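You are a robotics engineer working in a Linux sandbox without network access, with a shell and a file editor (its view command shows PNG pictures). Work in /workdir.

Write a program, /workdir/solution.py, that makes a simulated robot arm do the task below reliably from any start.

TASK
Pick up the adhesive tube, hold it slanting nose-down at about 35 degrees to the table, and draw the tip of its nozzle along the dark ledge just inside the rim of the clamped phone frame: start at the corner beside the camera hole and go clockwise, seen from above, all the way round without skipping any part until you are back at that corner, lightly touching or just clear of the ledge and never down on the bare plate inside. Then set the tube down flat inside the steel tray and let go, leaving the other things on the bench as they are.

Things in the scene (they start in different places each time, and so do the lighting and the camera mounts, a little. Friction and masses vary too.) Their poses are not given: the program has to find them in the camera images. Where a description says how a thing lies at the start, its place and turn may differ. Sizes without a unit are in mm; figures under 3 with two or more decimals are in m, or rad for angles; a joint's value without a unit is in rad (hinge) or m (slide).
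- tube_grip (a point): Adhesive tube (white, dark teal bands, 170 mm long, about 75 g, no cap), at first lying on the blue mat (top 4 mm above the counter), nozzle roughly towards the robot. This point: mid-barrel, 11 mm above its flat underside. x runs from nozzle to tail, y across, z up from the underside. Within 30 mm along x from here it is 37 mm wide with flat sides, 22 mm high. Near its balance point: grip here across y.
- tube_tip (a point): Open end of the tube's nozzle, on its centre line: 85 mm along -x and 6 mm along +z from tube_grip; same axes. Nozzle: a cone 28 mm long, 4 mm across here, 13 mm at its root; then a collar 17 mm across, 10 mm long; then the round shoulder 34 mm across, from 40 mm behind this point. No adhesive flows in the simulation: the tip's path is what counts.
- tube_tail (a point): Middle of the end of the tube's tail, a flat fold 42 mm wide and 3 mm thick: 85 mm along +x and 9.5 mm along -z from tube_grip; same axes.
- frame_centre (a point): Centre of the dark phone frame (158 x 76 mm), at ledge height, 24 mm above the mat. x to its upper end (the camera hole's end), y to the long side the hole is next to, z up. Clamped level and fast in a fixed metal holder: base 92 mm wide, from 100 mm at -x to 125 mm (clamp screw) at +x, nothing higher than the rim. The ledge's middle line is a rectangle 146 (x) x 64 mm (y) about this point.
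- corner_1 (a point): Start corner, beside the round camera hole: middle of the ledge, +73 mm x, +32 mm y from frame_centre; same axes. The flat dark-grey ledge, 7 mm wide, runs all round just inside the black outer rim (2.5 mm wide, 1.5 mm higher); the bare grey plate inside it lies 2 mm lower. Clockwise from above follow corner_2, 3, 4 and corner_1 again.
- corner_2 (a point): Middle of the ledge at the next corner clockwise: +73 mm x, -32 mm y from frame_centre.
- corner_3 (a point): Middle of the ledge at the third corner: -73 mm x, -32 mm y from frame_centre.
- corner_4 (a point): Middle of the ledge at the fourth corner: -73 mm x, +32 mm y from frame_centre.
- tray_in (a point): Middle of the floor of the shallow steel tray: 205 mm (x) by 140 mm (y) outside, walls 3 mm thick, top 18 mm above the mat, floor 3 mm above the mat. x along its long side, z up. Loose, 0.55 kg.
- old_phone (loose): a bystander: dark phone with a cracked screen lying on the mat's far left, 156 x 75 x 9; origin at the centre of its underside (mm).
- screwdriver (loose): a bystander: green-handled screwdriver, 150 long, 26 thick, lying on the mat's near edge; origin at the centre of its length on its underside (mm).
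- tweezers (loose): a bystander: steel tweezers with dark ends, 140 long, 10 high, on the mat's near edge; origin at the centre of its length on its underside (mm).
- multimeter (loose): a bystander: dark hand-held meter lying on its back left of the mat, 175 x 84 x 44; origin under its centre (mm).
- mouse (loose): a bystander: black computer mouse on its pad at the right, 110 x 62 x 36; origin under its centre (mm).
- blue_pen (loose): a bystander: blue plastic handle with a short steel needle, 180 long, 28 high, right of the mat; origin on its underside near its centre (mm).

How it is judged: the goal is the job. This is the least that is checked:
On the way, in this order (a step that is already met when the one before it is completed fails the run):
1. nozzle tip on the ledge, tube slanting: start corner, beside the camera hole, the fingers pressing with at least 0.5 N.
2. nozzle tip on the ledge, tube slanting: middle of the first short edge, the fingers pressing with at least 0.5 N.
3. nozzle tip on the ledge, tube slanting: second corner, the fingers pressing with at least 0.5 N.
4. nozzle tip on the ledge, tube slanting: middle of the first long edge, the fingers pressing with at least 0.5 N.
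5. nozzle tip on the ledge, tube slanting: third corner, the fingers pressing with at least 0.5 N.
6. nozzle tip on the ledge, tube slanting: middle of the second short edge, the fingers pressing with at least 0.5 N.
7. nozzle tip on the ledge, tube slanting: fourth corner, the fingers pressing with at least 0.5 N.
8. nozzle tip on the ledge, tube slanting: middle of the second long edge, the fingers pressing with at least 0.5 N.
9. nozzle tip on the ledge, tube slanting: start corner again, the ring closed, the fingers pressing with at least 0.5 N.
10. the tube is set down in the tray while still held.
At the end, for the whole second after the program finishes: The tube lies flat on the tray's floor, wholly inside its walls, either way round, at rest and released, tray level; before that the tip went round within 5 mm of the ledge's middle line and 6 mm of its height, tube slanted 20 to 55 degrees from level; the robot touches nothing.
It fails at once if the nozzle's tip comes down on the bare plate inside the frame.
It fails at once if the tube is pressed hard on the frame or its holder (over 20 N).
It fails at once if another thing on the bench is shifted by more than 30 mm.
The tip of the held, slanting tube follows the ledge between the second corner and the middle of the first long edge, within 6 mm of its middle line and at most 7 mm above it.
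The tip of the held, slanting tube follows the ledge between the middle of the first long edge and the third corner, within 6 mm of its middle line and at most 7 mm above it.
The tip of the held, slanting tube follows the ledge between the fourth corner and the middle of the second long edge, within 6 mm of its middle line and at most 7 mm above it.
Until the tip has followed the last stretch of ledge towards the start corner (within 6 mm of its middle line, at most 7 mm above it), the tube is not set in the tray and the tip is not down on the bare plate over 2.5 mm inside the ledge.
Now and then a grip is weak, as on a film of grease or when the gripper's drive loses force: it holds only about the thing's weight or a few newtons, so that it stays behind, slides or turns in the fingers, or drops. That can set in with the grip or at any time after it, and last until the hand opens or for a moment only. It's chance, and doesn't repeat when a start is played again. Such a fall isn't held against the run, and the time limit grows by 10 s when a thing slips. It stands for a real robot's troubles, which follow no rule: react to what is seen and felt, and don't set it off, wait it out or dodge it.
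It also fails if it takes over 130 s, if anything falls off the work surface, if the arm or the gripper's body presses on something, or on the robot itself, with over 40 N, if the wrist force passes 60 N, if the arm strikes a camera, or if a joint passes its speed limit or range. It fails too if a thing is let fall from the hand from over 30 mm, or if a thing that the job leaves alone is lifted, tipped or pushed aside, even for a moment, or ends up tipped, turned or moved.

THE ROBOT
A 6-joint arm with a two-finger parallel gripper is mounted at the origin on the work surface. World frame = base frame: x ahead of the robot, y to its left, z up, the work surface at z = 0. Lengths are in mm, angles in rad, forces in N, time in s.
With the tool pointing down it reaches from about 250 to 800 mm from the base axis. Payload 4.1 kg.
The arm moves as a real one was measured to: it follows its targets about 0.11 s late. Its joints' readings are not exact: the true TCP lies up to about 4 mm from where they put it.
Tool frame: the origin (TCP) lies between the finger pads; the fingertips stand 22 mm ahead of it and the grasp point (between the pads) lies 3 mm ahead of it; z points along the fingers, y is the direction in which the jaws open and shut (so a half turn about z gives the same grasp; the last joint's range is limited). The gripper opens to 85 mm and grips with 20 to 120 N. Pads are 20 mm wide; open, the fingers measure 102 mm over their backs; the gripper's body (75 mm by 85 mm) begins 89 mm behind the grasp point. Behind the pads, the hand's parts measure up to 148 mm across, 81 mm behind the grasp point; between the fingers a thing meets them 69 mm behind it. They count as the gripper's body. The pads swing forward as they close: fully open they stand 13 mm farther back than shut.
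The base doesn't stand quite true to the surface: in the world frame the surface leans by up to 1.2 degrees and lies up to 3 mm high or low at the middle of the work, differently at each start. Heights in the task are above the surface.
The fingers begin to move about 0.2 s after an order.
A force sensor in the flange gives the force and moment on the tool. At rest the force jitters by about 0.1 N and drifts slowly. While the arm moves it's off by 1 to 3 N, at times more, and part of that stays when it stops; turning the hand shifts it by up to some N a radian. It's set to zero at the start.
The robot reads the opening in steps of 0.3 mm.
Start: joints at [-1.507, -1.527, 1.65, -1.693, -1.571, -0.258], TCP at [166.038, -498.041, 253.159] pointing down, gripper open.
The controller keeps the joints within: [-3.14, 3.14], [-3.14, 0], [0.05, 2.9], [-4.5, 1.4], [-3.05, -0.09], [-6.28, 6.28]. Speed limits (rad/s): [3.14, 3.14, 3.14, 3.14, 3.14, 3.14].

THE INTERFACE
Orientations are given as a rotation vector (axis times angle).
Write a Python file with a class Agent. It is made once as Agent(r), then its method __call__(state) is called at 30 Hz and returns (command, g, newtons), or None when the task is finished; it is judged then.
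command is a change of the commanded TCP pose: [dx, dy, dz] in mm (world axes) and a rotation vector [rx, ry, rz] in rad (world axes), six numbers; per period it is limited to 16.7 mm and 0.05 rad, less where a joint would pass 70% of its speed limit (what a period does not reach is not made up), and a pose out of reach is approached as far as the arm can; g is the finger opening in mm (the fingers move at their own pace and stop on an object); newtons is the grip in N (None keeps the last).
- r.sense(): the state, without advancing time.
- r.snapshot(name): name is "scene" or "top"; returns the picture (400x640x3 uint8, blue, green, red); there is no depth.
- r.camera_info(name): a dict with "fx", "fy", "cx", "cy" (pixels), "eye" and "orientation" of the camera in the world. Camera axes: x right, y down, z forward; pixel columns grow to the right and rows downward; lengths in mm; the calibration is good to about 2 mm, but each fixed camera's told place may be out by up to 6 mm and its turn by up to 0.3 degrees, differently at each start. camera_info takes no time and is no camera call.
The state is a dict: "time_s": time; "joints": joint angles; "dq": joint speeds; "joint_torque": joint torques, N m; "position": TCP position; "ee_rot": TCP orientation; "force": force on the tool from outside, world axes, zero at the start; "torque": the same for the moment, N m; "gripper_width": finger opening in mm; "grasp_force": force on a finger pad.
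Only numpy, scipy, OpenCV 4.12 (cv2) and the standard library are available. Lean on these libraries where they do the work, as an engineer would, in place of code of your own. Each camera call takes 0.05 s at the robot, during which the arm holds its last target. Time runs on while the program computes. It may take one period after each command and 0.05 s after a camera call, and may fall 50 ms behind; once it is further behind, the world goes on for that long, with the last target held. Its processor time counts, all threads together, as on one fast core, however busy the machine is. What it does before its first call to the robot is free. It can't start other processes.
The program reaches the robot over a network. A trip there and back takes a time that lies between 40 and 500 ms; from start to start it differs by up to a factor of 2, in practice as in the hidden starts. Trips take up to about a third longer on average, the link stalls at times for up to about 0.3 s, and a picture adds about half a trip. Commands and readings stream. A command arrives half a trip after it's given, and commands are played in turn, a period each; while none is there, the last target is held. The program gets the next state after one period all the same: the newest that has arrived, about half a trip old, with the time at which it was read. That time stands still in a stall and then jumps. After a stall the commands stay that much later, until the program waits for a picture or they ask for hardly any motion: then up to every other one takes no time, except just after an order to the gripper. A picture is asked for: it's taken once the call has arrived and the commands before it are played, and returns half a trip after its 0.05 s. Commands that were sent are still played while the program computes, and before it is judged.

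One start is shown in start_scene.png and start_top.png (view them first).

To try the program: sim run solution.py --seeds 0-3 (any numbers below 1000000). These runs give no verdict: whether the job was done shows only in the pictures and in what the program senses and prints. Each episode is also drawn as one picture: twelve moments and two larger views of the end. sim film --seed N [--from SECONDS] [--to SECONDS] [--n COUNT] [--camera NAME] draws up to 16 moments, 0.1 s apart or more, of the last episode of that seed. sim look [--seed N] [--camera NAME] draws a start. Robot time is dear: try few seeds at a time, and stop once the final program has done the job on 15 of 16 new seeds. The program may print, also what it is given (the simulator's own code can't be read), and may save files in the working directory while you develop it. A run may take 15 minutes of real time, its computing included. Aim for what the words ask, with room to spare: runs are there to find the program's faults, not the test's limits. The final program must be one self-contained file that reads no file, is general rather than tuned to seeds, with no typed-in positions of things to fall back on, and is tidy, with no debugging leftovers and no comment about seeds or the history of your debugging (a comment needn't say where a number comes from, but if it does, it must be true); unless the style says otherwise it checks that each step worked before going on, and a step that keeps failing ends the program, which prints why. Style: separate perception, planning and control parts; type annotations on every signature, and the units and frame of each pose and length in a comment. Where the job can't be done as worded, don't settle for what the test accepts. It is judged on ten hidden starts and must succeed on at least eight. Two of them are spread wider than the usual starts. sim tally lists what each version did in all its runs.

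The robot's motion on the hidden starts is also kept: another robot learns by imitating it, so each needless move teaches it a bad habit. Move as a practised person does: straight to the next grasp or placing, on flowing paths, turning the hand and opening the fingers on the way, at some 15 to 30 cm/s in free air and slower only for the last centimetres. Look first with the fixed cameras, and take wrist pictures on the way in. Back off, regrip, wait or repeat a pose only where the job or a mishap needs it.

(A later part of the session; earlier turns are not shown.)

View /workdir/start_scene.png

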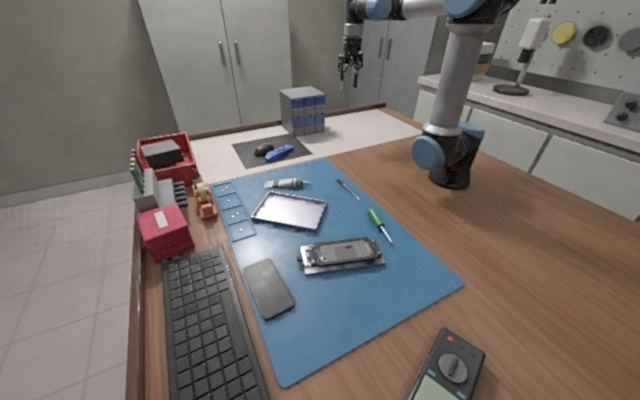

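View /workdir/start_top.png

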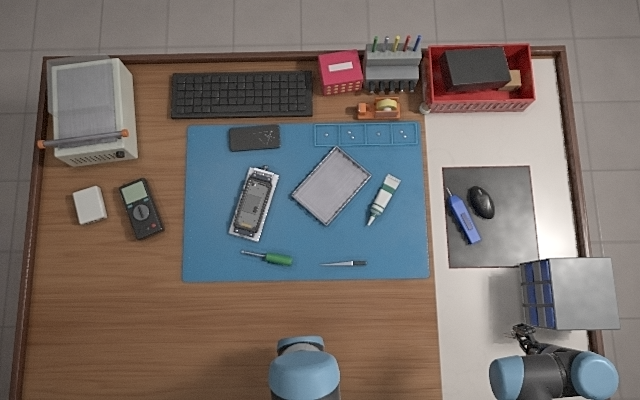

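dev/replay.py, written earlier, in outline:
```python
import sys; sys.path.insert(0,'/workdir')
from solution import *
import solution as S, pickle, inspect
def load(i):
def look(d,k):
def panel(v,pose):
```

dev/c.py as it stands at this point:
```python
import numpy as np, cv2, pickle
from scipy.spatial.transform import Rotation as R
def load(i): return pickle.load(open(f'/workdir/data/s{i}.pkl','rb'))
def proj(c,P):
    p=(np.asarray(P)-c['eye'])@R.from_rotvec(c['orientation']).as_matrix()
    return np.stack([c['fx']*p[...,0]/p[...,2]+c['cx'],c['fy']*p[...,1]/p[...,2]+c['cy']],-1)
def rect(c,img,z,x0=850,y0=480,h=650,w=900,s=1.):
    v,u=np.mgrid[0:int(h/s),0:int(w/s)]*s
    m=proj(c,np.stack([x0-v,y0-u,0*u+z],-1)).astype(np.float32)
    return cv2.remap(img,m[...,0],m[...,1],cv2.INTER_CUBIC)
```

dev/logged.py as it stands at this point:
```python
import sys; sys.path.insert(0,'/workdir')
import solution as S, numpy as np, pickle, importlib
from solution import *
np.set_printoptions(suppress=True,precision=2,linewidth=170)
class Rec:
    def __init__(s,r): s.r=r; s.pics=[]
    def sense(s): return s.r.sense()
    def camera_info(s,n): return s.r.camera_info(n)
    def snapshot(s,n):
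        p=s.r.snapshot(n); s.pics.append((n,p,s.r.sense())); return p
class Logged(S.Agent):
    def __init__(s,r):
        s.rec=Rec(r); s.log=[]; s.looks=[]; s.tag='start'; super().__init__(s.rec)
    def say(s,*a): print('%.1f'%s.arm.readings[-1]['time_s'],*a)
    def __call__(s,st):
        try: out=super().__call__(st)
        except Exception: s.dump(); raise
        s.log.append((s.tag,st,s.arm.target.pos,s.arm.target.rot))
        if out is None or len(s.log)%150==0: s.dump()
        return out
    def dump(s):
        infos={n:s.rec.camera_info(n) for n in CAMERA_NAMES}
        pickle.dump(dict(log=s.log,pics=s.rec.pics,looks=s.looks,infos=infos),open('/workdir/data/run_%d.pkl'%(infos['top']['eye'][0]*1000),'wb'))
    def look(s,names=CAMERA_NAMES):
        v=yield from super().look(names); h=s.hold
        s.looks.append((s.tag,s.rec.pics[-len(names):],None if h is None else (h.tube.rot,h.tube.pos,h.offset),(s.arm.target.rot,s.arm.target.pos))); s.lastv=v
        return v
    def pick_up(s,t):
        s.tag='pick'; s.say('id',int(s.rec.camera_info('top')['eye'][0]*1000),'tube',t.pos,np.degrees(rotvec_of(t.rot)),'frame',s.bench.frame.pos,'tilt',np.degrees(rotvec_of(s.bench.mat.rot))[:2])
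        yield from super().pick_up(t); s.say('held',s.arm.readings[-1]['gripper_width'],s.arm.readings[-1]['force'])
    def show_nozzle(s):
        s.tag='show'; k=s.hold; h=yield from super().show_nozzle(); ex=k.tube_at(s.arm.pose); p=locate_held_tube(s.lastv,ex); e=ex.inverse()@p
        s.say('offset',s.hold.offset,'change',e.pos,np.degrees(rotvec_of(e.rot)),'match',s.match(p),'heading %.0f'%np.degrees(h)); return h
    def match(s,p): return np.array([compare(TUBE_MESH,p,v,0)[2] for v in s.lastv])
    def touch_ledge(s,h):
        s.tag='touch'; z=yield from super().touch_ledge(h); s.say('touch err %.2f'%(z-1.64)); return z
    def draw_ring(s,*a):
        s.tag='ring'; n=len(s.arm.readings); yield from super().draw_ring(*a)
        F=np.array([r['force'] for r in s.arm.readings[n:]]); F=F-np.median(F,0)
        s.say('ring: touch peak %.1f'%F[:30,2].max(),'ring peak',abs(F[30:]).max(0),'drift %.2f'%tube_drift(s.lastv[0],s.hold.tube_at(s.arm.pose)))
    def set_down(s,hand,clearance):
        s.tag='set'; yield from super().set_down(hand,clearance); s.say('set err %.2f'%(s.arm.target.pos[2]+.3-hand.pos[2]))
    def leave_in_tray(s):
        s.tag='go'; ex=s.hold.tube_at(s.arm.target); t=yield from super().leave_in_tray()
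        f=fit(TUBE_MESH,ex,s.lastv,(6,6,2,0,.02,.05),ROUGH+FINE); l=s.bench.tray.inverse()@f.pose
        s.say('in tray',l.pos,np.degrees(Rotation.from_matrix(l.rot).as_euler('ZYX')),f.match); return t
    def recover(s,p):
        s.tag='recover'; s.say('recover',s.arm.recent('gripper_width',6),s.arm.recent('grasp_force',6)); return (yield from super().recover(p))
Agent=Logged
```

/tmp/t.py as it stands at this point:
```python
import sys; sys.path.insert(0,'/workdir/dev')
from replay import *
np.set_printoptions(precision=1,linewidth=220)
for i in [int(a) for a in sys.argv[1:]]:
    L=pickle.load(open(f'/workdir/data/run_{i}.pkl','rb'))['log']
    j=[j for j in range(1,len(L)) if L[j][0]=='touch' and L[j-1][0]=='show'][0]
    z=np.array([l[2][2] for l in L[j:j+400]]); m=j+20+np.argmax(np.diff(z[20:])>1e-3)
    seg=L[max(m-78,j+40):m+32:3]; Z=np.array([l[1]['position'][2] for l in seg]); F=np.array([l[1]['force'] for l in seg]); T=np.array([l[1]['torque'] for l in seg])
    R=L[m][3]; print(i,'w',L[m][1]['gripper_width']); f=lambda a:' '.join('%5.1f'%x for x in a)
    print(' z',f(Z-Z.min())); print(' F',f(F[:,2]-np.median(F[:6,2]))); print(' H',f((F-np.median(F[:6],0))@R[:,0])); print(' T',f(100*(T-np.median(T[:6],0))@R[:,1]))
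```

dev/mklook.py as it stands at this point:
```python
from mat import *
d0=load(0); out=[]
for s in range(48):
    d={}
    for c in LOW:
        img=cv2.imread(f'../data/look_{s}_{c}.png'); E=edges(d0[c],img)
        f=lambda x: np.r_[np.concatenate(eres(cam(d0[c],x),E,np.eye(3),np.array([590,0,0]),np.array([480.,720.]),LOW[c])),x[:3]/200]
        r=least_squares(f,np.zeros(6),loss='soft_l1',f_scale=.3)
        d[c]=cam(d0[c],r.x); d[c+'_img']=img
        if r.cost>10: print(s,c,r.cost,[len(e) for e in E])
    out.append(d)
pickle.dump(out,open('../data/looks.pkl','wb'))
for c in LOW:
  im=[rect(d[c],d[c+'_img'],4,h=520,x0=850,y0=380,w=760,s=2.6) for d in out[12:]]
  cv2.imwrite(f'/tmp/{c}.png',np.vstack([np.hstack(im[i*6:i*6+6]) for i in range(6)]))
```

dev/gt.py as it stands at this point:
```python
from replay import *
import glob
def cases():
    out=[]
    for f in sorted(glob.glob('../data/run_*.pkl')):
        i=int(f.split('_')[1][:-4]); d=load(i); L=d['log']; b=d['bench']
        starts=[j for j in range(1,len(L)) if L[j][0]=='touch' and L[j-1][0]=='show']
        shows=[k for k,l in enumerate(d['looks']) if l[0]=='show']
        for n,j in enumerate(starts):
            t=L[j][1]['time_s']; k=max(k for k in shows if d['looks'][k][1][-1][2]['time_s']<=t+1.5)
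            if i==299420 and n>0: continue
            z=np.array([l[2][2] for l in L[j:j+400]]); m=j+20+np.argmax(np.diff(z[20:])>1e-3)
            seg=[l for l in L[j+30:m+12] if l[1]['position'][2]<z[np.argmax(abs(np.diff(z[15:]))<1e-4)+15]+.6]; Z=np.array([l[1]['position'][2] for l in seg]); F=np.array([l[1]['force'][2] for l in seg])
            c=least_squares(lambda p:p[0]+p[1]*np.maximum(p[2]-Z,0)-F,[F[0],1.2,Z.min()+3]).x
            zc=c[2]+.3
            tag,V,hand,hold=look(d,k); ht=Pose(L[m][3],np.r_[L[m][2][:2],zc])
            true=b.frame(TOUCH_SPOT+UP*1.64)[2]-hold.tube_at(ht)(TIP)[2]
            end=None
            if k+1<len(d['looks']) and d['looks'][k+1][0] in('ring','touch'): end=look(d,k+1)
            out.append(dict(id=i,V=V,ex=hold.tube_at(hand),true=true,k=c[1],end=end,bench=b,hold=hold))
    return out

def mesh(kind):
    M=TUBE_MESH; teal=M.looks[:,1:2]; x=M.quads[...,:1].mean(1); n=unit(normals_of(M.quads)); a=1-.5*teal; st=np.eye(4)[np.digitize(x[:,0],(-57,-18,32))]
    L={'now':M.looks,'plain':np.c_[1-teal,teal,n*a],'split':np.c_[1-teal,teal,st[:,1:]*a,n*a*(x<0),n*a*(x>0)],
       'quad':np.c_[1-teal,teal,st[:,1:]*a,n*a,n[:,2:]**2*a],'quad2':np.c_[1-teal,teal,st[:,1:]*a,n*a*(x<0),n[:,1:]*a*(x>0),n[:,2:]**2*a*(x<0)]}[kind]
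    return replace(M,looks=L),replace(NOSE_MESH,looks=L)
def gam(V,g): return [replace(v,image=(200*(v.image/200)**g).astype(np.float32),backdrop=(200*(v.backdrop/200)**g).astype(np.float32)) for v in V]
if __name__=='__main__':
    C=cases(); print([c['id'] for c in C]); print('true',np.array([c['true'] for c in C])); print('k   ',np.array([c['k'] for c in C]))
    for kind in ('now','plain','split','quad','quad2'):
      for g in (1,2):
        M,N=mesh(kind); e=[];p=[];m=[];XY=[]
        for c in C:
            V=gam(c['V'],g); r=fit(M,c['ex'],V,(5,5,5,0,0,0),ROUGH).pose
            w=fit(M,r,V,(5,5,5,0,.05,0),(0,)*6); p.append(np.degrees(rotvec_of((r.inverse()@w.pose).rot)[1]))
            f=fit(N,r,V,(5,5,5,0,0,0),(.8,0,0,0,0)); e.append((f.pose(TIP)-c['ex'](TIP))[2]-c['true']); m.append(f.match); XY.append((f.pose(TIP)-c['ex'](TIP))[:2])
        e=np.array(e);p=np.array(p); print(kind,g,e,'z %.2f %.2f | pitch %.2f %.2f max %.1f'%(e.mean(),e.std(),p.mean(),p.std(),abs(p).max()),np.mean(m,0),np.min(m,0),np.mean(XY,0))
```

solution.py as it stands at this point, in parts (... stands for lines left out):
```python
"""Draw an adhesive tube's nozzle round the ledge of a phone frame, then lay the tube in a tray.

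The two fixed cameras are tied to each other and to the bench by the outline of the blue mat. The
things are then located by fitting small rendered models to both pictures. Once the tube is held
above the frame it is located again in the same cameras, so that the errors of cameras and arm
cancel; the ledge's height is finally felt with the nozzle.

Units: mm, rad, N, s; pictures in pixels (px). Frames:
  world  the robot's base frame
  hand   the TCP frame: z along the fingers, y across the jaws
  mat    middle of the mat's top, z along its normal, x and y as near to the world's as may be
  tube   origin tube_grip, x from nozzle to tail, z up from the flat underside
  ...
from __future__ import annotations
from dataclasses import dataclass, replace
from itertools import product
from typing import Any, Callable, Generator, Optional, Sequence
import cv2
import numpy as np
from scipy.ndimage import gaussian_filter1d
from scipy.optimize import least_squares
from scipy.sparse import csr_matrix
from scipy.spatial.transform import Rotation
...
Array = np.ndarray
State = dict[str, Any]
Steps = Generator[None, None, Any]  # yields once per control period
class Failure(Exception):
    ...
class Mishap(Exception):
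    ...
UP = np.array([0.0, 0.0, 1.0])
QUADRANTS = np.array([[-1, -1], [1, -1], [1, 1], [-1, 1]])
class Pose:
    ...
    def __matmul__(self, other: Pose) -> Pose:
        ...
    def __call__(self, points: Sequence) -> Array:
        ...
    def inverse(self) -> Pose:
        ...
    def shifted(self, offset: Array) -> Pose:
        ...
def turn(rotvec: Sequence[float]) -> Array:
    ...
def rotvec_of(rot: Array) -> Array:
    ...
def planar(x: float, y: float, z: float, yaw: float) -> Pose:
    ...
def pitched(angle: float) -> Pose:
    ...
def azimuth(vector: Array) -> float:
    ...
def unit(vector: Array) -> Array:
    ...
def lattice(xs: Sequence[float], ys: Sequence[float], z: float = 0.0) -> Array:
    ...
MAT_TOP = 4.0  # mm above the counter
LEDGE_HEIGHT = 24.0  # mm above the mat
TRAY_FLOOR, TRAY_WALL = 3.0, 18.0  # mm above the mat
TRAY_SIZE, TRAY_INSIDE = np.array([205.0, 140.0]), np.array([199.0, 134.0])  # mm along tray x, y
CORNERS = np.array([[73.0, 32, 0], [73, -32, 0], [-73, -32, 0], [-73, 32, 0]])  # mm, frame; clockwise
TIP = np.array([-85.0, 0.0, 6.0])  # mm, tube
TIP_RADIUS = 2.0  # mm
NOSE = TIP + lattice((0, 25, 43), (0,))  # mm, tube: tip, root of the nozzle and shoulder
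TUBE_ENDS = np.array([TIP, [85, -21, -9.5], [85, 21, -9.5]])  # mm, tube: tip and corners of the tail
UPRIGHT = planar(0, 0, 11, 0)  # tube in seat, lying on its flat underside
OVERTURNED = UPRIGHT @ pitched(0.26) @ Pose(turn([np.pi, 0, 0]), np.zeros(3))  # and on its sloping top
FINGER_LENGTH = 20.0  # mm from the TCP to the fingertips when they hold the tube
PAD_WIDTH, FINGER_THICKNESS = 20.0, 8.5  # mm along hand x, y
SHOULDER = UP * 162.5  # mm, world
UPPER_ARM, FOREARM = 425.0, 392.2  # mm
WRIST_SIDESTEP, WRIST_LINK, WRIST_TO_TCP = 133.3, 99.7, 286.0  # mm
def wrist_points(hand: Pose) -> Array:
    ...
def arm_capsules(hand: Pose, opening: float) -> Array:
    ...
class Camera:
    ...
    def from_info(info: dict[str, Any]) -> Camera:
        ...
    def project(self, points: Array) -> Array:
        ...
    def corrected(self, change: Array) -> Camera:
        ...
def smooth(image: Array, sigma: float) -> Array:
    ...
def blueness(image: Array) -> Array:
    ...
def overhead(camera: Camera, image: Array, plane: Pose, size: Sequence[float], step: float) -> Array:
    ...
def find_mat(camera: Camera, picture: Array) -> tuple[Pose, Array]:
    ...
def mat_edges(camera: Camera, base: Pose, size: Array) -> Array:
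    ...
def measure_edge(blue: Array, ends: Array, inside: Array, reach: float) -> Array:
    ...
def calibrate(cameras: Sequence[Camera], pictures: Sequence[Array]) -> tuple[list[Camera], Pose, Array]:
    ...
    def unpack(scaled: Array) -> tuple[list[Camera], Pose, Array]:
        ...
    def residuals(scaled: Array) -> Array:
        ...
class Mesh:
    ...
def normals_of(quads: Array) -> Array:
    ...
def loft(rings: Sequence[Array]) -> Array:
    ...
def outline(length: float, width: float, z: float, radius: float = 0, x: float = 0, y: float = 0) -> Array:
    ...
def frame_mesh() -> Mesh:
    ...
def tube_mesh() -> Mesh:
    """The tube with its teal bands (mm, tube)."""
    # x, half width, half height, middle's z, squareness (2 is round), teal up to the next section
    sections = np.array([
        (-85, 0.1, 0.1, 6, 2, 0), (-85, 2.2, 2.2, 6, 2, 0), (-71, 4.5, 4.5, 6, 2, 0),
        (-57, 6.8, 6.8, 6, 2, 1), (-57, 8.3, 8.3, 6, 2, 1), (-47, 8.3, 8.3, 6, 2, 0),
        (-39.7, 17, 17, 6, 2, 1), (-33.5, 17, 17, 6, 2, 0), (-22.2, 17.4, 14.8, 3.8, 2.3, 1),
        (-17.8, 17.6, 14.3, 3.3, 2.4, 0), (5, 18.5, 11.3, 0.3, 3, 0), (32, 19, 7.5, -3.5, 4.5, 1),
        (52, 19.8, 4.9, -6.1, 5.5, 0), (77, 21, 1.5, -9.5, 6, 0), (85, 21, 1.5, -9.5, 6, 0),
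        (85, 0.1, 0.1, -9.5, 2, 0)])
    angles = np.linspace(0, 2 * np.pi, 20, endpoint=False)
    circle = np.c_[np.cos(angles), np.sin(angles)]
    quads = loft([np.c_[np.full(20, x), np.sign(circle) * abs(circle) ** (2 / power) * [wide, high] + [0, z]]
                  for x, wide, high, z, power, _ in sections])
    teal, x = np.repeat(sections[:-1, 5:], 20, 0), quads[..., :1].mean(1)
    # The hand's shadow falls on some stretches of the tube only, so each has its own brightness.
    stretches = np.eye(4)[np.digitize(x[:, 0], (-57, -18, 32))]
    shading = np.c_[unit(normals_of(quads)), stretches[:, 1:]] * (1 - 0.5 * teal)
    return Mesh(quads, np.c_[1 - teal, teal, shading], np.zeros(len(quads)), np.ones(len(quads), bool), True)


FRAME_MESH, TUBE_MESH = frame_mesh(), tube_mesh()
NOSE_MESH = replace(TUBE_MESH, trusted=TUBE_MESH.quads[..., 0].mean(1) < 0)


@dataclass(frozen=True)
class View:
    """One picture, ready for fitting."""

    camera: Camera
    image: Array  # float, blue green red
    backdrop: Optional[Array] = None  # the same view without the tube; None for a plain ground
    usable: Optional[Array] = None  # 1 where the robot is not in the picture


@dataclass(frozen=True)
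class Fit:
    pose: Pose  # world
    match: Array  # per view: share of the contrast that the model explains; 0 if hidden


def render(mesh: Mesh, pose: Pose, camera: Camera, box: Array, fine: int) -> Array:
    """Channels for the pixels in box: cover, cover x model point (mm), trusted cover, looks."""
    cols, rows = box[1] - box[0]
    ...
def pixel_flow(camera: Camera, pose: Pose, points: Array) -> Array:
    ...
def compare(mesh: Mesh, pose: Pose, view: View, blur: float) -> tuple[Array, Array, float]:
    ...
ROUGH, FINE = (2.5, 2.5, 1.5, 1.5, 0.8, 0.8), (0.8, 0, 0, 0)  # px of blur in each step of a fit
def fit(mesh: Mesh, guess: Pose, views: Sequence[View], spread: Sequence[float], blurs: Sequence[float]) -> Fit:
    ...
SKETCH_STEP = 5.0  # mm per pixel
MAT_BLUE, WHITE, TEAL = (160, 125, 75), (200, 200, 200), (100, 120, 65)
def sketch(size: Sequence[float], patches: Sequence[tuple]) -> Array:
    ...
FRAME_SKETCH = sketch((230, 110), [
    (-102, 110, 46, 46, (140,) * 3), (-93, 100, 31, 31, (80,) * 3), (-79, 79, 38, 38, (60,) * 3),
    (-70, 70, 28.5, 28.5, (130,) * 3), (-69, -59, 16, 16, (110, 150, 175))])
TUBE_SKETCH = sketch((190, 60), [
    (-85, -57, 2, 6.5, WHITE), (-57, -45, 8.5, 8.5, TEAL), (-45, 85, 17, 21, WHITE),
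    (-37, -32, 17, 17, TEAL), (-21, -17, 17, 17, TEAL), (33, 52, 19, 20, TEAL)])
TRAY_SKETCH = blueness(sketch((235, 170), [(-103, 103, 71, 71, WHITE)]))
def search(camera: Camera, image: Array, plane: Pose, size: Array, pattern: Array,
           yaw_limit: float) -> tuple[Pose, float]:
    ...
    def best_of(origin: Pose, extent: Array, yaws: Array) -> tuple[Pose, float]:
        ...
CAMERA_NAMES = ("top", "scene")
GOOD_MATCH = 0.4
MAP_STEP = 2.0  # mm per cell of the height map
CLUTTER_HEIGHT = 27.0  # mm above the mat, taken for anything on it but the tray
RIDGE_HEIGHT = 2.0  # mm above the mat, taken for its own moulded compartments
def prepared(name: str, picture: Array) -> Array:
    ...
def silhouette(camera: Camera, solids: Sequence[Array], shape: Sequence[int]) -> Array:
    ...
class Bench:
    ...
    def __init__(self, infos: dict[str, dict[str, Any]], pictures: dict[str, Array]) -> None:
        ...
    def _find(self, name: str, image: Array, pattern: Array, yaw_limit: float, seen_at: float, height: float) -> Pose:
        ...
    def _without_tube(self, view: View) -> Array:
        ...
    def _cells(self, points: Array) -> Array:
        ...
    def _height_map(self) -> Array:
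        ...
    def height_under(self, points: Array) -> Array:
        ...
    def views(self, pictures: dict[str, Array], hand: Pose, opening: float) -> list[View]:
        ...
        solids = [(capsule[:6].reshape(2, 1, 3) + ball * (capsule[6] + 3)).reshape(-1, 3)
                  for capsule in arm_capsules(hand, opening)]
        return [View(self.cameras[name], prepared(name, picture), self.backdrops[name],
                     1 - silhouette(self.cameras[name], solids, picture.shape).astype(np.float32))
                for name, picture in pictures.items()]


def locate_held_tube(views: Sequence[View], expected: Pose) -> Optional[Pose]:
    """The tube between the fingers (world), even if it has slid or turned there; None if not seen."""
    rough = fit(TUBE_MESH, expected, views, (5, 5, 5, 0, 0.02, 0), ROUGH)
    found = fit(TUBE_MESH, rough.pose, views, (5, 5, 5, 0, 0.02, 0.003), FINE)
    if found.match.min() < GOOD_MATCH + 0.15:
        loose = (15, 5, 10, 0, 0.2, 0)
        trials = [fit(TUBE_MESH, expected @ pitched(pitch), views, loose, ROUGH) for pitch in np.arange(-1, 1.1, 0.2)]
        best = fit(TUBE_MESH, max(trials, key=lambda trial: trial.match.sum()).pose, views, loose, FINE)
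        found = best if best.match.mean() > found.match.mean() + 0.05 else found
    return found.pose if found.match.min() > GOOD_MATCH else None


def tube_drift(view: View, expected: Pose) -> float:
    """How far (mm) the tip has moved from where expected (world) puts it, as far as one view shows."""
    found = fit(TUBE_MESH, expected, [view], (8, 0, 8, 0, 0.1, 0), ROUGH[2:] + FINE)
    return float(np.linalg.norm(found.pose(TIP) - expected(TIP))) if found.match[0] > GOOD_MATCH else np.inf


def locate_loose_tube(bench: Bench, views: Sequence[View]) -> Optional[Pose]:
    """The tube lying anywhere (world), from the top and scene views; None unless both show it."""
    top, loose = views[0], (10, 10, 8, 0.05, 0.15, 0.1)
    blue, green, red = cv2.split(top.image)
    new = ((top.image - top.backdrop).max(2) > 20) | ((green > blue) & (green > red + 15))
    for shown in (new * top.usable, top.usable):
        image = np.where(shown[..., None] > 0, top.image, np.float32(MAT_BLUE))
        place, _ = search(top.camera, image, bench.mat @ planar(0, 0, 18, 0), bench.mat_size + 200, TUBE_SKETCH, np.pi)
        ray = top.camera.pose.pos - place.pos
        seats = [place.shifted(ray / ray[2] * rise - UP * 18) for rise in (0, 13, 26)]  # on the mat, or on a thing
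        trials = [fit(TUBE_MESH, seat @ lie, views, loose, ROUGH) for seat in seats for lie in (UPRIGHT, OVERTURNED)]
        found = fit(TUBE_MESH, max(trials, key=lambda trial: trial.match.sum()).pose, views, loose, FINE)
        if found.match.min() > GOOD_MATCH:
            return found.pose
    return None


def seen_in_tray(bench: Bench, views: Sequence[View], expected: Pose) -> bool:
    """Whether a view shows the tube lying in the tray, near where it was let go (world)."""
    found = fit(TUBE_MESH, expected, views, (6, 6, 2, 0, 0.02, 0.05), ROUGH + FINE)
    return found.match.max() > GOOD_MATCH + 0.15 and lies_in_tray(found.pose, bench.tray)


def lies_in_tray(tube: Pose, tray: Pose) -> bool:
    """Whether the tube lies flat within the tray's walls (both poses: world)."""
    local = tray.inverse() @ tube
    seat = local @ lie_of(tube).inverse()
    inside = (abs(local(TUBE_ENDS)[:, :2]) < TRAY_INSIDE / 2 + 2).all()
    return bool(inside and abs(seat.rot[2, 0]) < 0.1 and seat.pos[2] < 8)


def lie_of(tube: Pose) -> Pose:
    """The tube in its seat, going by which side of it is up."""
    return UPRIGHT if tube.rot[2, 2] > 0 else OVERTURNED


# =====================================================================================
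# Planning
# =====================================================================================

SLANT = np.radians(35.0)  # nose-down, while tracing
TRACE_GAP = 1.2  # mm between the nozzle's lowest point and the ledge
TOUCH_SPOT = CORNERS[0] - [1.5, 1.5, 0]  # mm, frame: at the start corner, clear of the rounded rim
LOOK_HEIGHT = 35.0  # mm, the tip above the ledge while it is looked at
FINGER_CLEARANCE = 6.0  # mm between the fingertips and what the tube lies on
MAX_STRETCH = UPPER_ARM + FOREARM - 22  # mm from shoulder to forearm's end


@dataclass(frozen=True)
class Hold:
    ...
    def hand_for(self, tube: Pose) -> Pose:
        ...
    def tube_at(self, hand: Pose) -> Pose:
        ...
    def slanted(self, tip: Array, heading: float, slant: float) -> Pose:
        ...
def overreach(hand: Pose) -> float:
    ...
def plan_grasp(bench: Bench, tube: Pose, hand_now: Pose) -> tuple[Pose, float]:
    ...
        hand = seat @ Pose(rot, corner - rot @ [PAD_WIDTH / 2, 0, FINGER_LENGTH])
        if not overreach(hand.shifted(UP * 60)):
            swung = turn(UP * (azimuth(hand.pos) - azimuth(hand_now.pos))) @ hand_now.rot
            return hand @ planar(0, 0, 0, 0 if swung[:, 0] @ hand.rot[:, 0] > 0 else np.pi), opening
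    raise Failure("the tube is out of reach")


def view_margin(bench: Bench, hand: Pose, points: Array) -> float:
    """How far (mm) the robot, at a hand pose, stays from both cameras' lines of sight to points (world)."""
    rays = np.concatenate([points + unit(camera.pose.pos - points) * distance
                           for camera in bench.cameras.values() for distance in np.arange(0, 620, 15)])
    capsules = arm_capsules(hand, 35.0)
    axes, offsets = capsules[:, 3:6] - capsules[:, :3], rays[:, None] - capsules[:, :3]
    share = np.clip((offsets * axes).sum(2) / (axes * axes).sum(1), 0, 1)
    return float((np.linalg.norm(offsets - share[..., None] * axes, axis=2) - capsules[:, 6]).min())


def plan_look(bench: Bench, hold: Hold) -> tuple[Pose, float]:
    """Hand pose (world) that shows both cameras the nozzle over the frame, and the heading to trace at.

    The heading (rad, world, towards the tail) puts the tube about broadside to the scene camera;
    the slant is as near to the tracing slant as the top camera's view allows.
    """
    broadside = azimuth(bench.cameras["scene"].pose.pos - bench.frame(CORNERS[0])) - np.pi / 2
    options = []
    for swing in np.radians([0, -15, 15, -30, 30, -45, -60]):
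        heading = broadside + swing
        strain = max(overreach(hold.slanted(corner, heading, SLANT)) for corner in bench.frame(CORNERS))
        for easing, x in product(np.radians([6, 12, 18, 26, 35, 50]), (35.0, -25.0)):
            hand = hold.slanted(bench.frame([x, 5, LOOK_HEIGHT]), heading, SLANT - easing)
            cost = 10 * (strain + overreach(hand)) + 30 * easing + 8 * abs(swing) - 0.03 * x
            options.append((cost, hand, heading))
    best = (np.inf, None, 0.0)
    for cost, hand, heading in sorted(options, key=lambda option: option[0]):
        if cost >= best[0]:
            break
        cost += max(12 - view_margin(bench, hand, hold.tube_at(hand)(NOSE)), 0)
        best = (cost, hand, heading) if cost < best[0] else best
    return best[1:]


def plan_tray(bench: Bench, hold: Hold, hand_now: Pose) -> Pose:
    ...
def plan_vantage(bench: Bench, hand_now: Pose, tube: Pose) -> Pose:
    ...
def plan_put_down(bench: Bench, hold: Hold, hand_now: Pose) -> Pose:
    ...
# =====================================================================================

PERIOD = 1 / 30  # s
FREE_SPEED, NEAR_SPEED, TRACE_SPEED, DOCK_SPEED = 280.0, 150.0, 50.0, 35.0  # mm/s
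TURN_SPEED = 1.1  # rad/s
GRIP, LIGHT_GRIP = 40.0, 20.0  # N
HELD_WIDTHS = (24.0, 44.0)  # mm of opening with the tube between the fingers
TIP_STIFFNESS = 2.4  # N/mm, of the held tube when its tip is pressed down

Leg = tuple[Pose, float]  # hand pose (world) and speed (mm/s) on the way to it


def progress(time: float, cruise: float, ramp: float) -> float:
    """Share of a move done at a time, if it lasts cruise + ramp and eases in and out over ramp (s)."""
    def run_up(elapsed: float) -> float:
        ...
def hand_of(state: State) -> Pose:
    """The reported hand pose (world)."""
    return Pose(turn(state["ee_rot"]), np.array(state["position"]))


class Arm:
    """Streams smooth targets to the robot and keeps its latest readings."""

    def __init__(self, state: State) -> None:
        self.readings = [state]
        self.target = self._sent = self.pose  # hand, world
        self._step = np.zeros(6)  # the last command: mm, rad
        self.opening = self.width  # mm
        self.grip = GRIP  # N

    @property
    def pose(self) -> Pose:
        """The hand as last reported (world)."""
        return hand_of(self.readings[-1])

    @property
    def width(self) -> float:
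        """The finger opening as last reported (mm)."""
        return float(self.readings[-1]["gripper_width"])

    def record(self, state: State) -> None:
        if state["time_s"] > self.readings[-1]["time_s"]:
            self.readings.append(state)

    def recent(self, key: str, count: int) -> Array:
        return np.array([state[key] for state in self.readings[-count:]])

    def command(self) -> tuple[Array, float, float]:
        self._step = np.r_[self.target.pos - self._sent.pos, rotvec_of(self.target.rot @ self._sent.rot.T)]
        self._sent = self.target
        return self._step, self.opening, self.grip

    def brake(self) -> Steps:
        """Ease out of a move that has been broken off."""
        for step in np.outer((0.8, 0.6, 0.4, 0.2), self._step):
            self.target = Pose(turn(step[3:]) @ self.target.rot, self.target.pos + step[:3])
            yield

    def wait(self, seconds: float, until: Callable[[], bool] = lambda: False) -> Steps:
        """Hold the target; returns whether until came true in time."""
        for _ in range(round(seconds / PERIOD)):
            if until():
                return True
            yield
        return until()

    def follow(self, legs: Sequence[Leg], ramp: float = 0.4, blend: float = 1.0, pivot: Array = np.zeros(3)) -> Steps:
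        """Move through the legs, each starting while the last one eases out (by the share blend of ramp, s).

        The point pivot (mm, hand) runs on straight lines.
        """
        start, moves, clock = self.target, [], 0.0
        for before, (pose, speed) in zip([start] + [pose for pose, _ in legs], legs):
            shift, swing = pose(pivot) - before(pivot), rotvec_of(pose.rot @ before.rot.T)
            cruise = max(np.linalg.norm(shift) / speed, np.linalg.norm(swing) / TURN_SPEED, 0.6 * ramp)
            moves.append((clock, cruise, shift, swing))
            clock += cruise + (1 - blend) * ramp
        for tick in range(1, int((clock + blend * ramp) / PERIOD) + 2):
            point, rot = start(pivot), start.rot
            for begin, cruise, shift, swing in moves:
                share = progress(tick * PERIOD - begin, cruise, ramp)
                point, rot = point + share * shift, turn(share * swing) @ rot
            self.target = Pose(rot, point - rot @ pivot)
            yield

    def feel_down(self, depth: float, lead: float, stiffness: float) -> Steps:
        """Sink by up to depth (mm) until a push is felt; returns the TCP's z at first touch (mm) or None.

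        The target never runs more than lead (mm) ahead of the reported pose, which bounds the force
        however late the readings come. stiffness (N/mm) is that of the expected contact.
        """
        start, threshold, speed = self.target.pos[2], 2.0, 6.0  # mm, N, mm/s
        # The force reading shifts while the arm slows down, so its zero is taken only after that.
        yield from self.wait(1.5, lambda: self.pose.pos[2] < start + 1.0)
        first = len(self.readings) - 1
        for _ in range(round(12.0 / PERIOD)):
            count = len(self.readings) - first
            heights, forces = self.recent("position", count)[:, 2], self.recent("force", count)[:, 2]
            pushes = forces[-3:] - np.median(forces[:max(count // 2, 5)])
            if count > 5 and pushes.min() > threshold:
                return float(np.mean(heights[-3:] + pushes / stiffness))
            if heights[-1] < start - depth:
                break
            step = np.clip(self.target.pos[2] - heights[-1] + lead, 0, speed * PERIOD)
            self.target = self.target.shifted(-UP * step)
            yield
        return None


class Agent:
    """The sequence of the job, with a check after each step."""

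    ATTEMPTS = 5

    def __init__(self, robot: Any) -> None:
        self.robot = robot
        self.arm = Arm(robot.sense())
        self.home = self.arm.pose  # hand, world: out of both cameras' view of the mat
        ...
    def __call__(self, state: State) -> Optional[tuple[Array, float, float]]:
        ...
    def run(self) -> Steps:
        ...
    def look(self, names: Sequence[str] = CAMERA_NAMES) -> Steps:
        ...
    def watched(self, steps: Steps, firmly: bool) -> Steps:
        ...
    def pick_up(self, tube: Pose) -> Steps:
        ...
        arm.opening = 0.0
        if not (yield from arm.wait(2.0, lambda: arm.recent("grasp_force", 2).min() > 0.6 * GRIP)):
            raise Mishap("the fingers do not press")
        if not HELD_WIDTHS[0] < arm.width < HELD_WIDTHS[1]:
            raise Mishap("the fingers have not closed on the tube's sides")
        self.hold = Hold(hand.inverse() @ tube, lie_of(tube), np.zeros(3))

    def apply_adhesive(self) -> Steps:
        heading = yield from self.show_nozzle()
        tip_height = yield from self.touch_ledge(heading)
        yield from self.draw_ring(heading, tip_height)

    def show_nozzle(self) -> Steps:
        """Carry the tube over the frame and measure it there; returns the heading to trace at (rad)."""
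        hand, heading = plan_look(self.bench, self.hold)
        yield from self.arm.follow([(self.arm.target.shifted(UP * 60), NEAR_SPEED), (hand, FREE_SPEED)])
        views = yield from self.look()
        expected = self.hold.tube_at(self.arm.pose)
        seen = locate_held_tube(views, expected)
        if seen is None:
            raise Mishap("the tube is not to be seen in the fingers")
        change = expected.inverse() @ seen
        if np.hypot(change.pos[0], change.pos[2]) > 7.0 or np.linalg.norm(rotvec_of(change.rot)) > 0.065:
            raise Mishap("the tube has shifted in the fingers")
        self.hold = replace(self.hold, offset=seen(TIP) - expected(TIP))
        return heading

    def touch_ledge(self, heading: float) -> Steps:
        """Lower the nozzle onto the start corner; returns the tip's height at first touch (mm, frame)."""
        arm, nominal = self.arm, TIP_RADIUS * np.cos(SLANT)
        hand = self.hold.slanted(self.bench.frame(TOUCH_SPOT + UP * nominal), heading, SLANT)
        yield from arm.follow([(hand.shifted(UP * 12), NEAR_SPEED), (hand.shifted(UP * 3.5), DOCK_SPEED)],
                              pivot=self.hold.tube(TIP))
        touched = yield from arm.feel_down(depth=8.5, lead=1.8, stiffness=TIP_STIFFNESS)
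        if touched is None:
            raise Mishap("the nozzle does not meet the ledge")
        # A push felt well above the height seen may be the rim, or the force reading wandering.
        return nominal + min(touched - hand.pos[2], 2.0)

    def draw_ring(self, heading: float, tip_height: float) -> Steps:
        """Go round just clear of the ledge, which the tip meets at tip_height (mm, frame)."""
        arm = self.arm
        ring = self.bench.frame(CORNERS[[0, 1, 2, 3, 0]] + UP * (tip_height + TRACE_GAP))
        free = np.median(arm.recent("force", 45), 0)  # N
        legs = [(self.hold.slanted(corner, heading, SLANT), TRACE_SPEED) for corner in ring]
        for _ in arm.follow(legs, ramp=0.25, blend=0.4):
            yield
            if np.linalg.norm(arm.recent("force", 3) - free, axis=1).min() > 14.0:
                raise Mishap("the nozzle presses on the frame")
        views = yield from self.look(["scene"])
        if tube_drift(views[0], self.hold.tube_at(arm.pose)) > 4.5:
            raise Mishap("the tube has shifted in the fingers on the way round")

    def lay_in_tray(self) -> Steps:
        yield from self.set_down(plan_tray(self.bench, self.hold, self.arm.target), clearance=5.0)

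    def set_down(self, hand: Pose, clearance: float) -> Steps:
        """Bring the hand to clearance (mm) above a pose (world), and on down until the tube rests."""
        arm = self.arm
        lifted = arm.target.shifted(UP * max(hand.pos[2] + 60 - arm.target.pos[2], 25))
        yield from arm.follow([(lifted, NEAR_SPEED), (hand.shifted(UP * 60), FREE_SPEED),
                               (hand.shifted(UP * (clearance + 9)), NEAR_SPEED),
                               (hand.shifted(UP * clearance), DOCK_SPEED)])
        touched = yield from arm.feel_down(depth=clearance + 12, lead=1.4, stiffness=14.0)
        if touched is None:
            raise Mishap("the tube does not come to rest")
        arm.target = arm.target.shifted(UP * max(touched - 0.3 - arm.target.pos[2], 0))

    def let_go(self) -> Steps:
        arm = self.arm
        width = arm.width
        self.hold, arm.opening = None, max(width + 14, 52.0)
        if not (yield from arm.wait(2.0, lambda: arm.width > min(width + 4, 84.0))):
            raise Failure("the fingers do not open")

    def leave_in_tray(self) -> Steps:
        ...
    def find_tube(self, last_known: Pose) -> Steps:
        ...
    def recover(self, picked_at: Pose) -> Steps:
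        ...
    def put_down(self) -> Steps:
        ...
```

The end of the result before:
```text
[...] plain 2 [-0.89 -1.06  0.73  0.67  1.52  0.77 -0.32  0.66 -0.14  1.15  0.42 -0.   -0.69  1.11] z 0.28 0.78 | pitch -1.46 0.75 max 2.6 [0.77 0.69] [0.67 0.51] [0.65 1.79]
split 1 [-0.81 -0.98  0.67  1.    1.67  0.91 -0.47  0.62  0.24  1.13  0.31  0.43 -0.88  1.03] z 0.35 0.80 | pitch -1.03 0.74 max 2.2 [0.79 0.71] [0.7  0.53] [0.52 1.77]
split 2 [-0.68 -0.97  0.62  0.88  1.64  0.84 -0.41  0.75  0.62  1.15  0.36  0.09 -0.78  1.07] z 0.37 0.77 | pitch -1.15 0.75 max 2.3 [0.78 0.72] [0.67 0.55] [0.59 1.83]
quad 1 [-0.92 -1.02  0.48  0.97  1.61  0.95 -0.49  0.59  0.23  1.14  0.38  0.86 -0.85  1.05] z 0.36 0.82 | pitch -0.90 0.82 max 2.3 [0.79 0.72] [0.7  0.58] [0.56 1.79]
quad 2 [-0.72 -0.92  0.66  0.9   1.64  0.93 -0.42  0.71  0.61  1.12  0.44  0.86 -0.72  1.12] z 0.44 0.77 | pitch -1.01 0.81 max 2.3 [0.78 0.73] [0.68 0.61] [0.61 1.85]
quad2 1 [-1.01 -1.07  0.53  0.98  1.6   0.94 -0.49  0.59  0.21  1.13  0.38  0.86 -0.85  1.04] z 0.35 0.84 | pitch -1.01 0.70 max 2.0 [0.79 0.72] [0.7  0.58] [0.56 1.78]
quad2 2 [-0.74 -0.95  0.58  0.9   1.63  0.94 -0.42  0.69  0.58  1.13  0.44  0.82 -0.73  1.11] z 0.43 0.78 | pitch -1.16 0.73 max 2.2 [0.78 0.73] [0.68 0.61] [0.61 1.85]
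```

```bash
cd /workdir; python3 - <<'E'
s=open('solution.py').read()
def rep(a,b):
    global s
    assert s.count(a)==1,a
    s=s.replace(a,b)
def between(a,b,new):
    global s
    i=s.index(a); j=s.index(b,i) if b else len(s); s=s[:i]+new+s[j:]
rep('''above the frame it is located again in the same cameras, so that the errors of cameras and arm
cancel; the ledge's height is finally felt with the nozzle.''','''above the frame its nose is located again in the same cameras, so that the errors of cameras and
arm cancel, and the tip is led round about a millimetre clear of the ledge.''')
between('def locate_held_tube','def seen_in_tray','''def locate_held_tube(views: Sequence[View], expected: Pose) -> Optional[Pose]:
    """The tube between the fingers (world), even if it has slid or turned there; None if not seen."""
    rough = fit(TUBE_MESH, expected, views, (5, 5, 5, 0, 0, 0), ROUGH)
    found = fit(TUBE_MESH, rough.pose, views, (5, 5, 5, 0, 0.05, 0), FINE)
    if found.match[found.visible].min(initial=1) < GOOD_MATCH + 0.15:
        loose = (15, 3, 10, 0, 0.2, 0)
        trials = [fit(TUBE_MESH, expected @ pitched(pitch), views, loose, ROUGH) for pitch in np.arange(-1, 1.1, 0.2)]
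        best = fit(TUBE_MESH, max(trials, key=lambda trial: trial.match.sum()).pose, views, loose, FINE)
        found = best if best.match.mean() > found.match.mean() + 0.05 else found
    return found.pose if found.visible.any() and found.match[found.visible].min() > GOOD_MATCH else None


def locate_tip(views: Sequence[View], guess: Pose) -> Optional[Array]:
    """The tip (mm, world) from the tube's nose alone, turned as in guess; None unless every view shows it.

    One view cannot tell distance, so then the tube is taken not to have moved across the jaws.
    """
    found = fit(NOSE_MESH, guess, views, (5, 5 if len(views) > 1 else 0, 5, 0, 0, 0), (1.5, 0.8) + FINE)
    return found.pose(TIP) if found.match.min() > GOOD_MATCH else None


def locate_loose_tube(bench: Bench, views: Sequence[View]) -> Optional[Pose]:
    """The tube lying anywhere (world), from the top and scene views; None unless both show it."""
    top, loose = views[0], (10, 10, 8, 0.02, 0.15, 0.1)
    blue, green, red = cv2.split(top.image)
    new = ((top.image - top.backdrop).max(2) > 20) | ((green > blue) & (green > red + 15))
    for shown in (new * top.usable, top.usable):
        image = np.where(shown[..., None] > 0, top.image, np.float32(MAT_BLUE))
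        place, _ = search(top.camera, image, bench.mat @ planar(0, 0, 18, 0), bench.mat_size + 200, TUBE_SKETCH, np.pi)
        ray = top.camera.pose.pos - place.pos
        seats = [place.shifted(ray / ray[2] * rise - UP * 18) for rise in (0, 13, 26)]  # on the mat, or on a thing
        trials = [fit(TUBE_MESH, seat @ UPRIGHT, views, loose, ROUGH) for seat in seats]
        seat = max(trials, key=lambda trial: trial.match.sum()).pose @ UPRIGHT.inverse()
        upright, overturned = (fit(TUBE_MESH, seat @ lie, views, loose, FINE * 2) for lie in (UPRIGHT, OVERTURNED))
        found = overturned if overturned.match.mean() > upright.match.mean() + 0.03 else upright
        if found.match.min() > GOOD_MATCH:
            return settled(bench, views, found.pose)
    return None


def settled(bench: Bench, views: Sequence[View], tube: Pose) -> Pose:
    """A tube pose (world) that is nearly flat on the mat or the tray's floor, made exactly so."""
    seat = bench.mat.inverse() @ tube @ lie_of(tube).inverse()
    floor = TRAY_FLOOR if bench.height_under(tube.pos) == TRAY_FLOOR else 0.0
    if seat.pos[2] > floor + 5 or abs(seat.rot[2, 0]) > 0.06:
        return tube
    level = bench.mat @ planar(*seat.pos[:2], floor, azimuth(seat.rot[:, 0])) @ lie_of(tube)
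    return fit(TUBE_MESH, level, views, (3, 3, 0, 0, 0, 0.03), FINE).pose


''')
rep('''    match: Array  # per view: share of the contrast that the model explains; 0 if hidden
''','''    match: Array  # per view: share of the contrast that the model explains; 0 if hidden

    @property
    def visible(self) -> Array:
        return self.match != 0
''')
between("TRACE_GAP =","LOOK_HEIGHT","TRACE_HEIGHT = TIP_RADIUS * np.cos(SLANT) + 1.0  # mm, the tip above the ledge: its edge is just clear\n")
rep('''def view_margin(''','''def plan_ring(bench: Bench, hold: Hold, heading: float) -> list[Pose]:
    """Hand poses (world) with the tip at each corner in turn and at the first again; heading in rad."""
    return [hold.slanted(corner, heading, SLANT) for corner in bench.frame(CORNERS[[0, 1, 2, 3, 0]] + UP * TRACE_HEIGHT)]


def view_margin(''')
rep("max(overreach(hold.slanted(corner, heading, SLANT)) for corner in bench.frame(CORNERS))","max(map(overreach, plan_ring(bench, hold, heading)))")
between("TIP_STIFFNESS =","\nLeg =","")
between('    def feel_down','class Agent','''    def feel_down(self, depth: float) -> Steps:
        """Sink by up to depth (mm) until a push is felt, and rest there; returns whether one was.

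        The target runs only a little ahead of the reported pose, which bounds the force however
        late the readings come.
        """
        start, lead, threshold, speed = self.target.pos[2], 1.4, 2.0, 6.0  # mm, mm, N, mm/s
        # The force reading shifts while the arm slows down, so its zero is taken only after that.
        yield from self.wait(1.5, lambda: self.pose.pos[2] < start + 1.0)
        first = len(self.readings) - 1
        for _ in range(round(12.0 / PERIOD)):
            count = len(self.readings) - first
            forces, height = self.recent("force", count)[:, 2], self.pose.pos[2]
            if count > 5 and forces[-3:].min() - np.median(forces[:max(count // 2, 5)]) > threshold:
                self.target = self.target.shifted(UP * max(height - 0.2 - self.target.pos[2], 0))
                return True
            if height < start - depth:
                break
            self.target = self.target.shifted(-UP * np.clip(self.target.pos[2] - height + lead, 0, speed * PERIOD))
            yield
        return False


''')
between('    def apply_adhesive','    def lay_in_tray','''    def apply_adhesive(self) -> Steps:
        """Measure the held tube over the frame, draw the ring, and make sure the tube has not slipped."""
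        arm = self.arm
        showing, heading = plan_look(self.bench, self.hold)
        yield from arm.follow([(arm.target.shifted(UP * 60), NEAR_SPEED), (showing, FREE_SPEED)])
        self.hold = replace(self.hold, offset=(yield from self.tip_error()))
        yield from self.draw_ring(plan_ring(self.bench, self.hold, heading))
        views = yield from self.look(["scene"])
        expected = self.hold.tube_at(arm.pose)
        tip = locate_tip(views, expected)
        if tip is None or np.linalg.norm(tip - expected(TIP)) > 3.2:
            # One view is not enough to condemn the ring: ask both cameras, from where they measured.
            yield from arm.follow([(arm.target.shifted(UP * 20), NEAR_SPEED), (showing, NEAR_SPEED)])
            if np.linalg.norm((yield from self.tip_error())) > 3.0:
                raise Mishap("the tube has shifted in the fingers on the way round")

    def tip_error(self) -> Steps:
        """Where both cameras see the held tube's tip, less where it was expected (mm, world)."""
        views = yield from self.look()
        expected = self.hold.tube_at(self.arm.pose)
        seen = locate_held_tube(views, expected)
        if seen is None:
            raise Mishap("the tube is not to be seen in the fingers")
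        change = expected.inverse() @ seen
        if np.hypot(change.pos[0], change.pos[2]) > 7.5 or np.linalg.norm(rotvec_of(change.rot)) > 0.075:
            raise Mishap("the tube has shifted in the fingers")
        tip = locate_tip(views, expected.shifted(seen(NOSE[-1]) - expected(NOSE[-1])))
        if tip is None:
            raise Mishap("the nozzle is not to be seen")
        return tip - expected(TIP)

    def draw_ring(self, ring: Sequence[Pose]) -> Steps:
        """Lower the nozzle to the first of the hand poses (world) and lead it through the others."""
        arm = self.arm
        yield from arm.follow([(ring[0].shifted(UP * 10), NEAR_SPEED), (ring[0], DOCK_SPEED)], pivot=self.hold.tube(TIP))
        free = np.median(arm.recent("force", 15), 0)  # N
        for _ in arm.follow([(hand, TRACE_SPEED) for hand in ring[1:]], ramp=0.25, blend=0.4):
            yield
            if np.linalg.norm(arm.recent("force", 3) - free, axis=1).min() > 12.0:
                raise Mishap("the nozzle presses on the frame")

''')
between("        touched = yield from arm.feel_down","    def let_go(",'''        if not (yield from arm.feel_down(clearance + 12)):
            raise Mishap("the tube does not come to rest")

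''')
rep("ATTEMPTS = 5","ATTEMPTS = 6")
open('solution.py','w').write(s)

s=open('dev/logged.py').read()
between('    def show_nozzle','    def set_down','''    def apply_adhesive(s):
        s.tag='show'; yield from super().apply_adhesive()
    def tip_error(s):
        s.tag='show'; e=yield from super().tip_error(); ex=s.hold.tube_at(s.arm.pose); s.info=(e,s.lastv,ex)
        s.say('tip error',e,'nose match',np.array([compare(NOSE_MESH,ex.shifted(e),v,0)[2] for v in s.lastv]),'heading %.0f'%np.degrees(azimuth(ex.rot[:,0]))); return e
    def draw_ring(s,*a):
        s.tag='ring'; n=len(s.arm.readings); yield from super().draw_ring(*a)
        F=np.array([r['force'] for r in s.arm.readings[n+40:]]); F=F-np.median(F,0)
        s.say('ring peak',abs(F).max(0))
    def lay_in_tray(s):
        if len(s.lastv)==1 and s.tag=='ring':
            ex=s.hold.tube_at(s.arm.pose); t=locate_tip(s.lastv,ex); s.say('end drift',None if t is None else t-ex(TIP))
        yield from super().lay_in_tray()
''')
rep("target.pos[2]+.3-","target.pos[2]-")
open('dev/logged.py','w').write(s)
E
cat > /tmp/t.py <<'E'
import sys; sys.path.insert(0,'/workdir/dev')
from replay import *
import c,time,glob
from multiprocessing import Pool
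D=[c.load(i) for i in range(8)]+pickle.load(open('../data/looks.pkl','rb'))[8:]
home=Pose(turn([-2.5486,1.8368,0]),np.array([166,-498,253.]))
def one(i):
    d=D[i]; P={n:d[n+'_img'] for n in CAMERA_NAMES}; b=Bench({n:d[n] for n in CAMERA_NAMES},P); V=b.views(P,home,85)
    t=time.process_time(); p=locate_loose_tube(b,V); t=time.process_time()-t; e=b.tube.inverse()@p
    m=[fit(TUBE_MESH,b.tube@UPRIGHT.inverse()@l,V,(10,10,8,.02,.15,.1),FINE*2).match.mean() for l in (UPRIGHT,OVERTURNED)]
    return np.r_[e.pos,np.degrees(rotvec_of(e.rot)),m[1]-m[0],t]
E=np.array(Pool(4).map(one,range(48))); print(E.mean(0),E.std(0),E.min(0),E.max(0),sep='\n')
for f in sorted(glob.glob('../data/run_*')):
    d=load(f.split('_')[1][:-4])
    for k,l in enumerate(d['looks']):
        tag,V,hand,hold=look(d,k)
        if len(V)==2 and tag in('go','recover') and hold is None:
            p=locate_loose_tube(d['bench'],V); print(f[-10:-4],tag,None if p is None else ((d['bench'].mat.inverse()@p).pos,np.degrees(Rotation.from_matrix((d['bench'].mat.inverse()@p).rot).as_euler('ZYX')),lies_in_tray(p,d['bench'].tray)))
E
cd dev; OPENBLAS_NUM_THREADS=1 python3 /tmp/t.py
```

```text
[-0.    0.   -0.   -0.    0.   -0.   -0.04  0.54]
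[0.01 0.02 0.   0.   0.   0.02 0.02 0.04]
[-0.02 -0.02 -0.   -0.   -0.   -0.13 -0.07  0.48]
[0.02 0.15 0.   0.   0.   0.02 0.02 0.62]
253064 go None
253091 go (array([-547.06, -108.45,   30.52]), array([54.3 ,  8.8 ,  1.75]), False)
258086 recover (array([37.14, 55.24, 11.  ]), array([19.64,  0.  , -0.  ]), False)
258086 recover (array([35.94, 57.93, 11.  ]), array([20.13,  0.  , -0.  ]), False)
258086 go None
263734 go None
263734 go (array([  29.65, -132.52,   14.  ]), array([43.28, -0.  ,  0.  ]), True)
267900 go None
275415 go (array([ -90.55, -160.17,   14.  ]), array([4.33, 0.  , 0.  ]), True)
275563 go (array([  6.92, 228.12,  11.  ]), array([-1.44,  0.  , -0.  ]), False)
275563 go (array([  60.67, -236.62,   -6.53]), array([152.76, -25.  ,   1.12]), False)
281436 go None
287330 go (array([  47.44, -101.78,   14.  ]), array([-10.77,   0.  ,  -0.  ]), True)
308626 recover (array([-87.69,   4.37,  11.  ]), array([30.82, -0.  , -0.  ]), False)
308626 go None
314079 go (array([ -48.38, -203.93,   14.  ]), array([-43.61,   0.  ,  -0.  ]), True)
```

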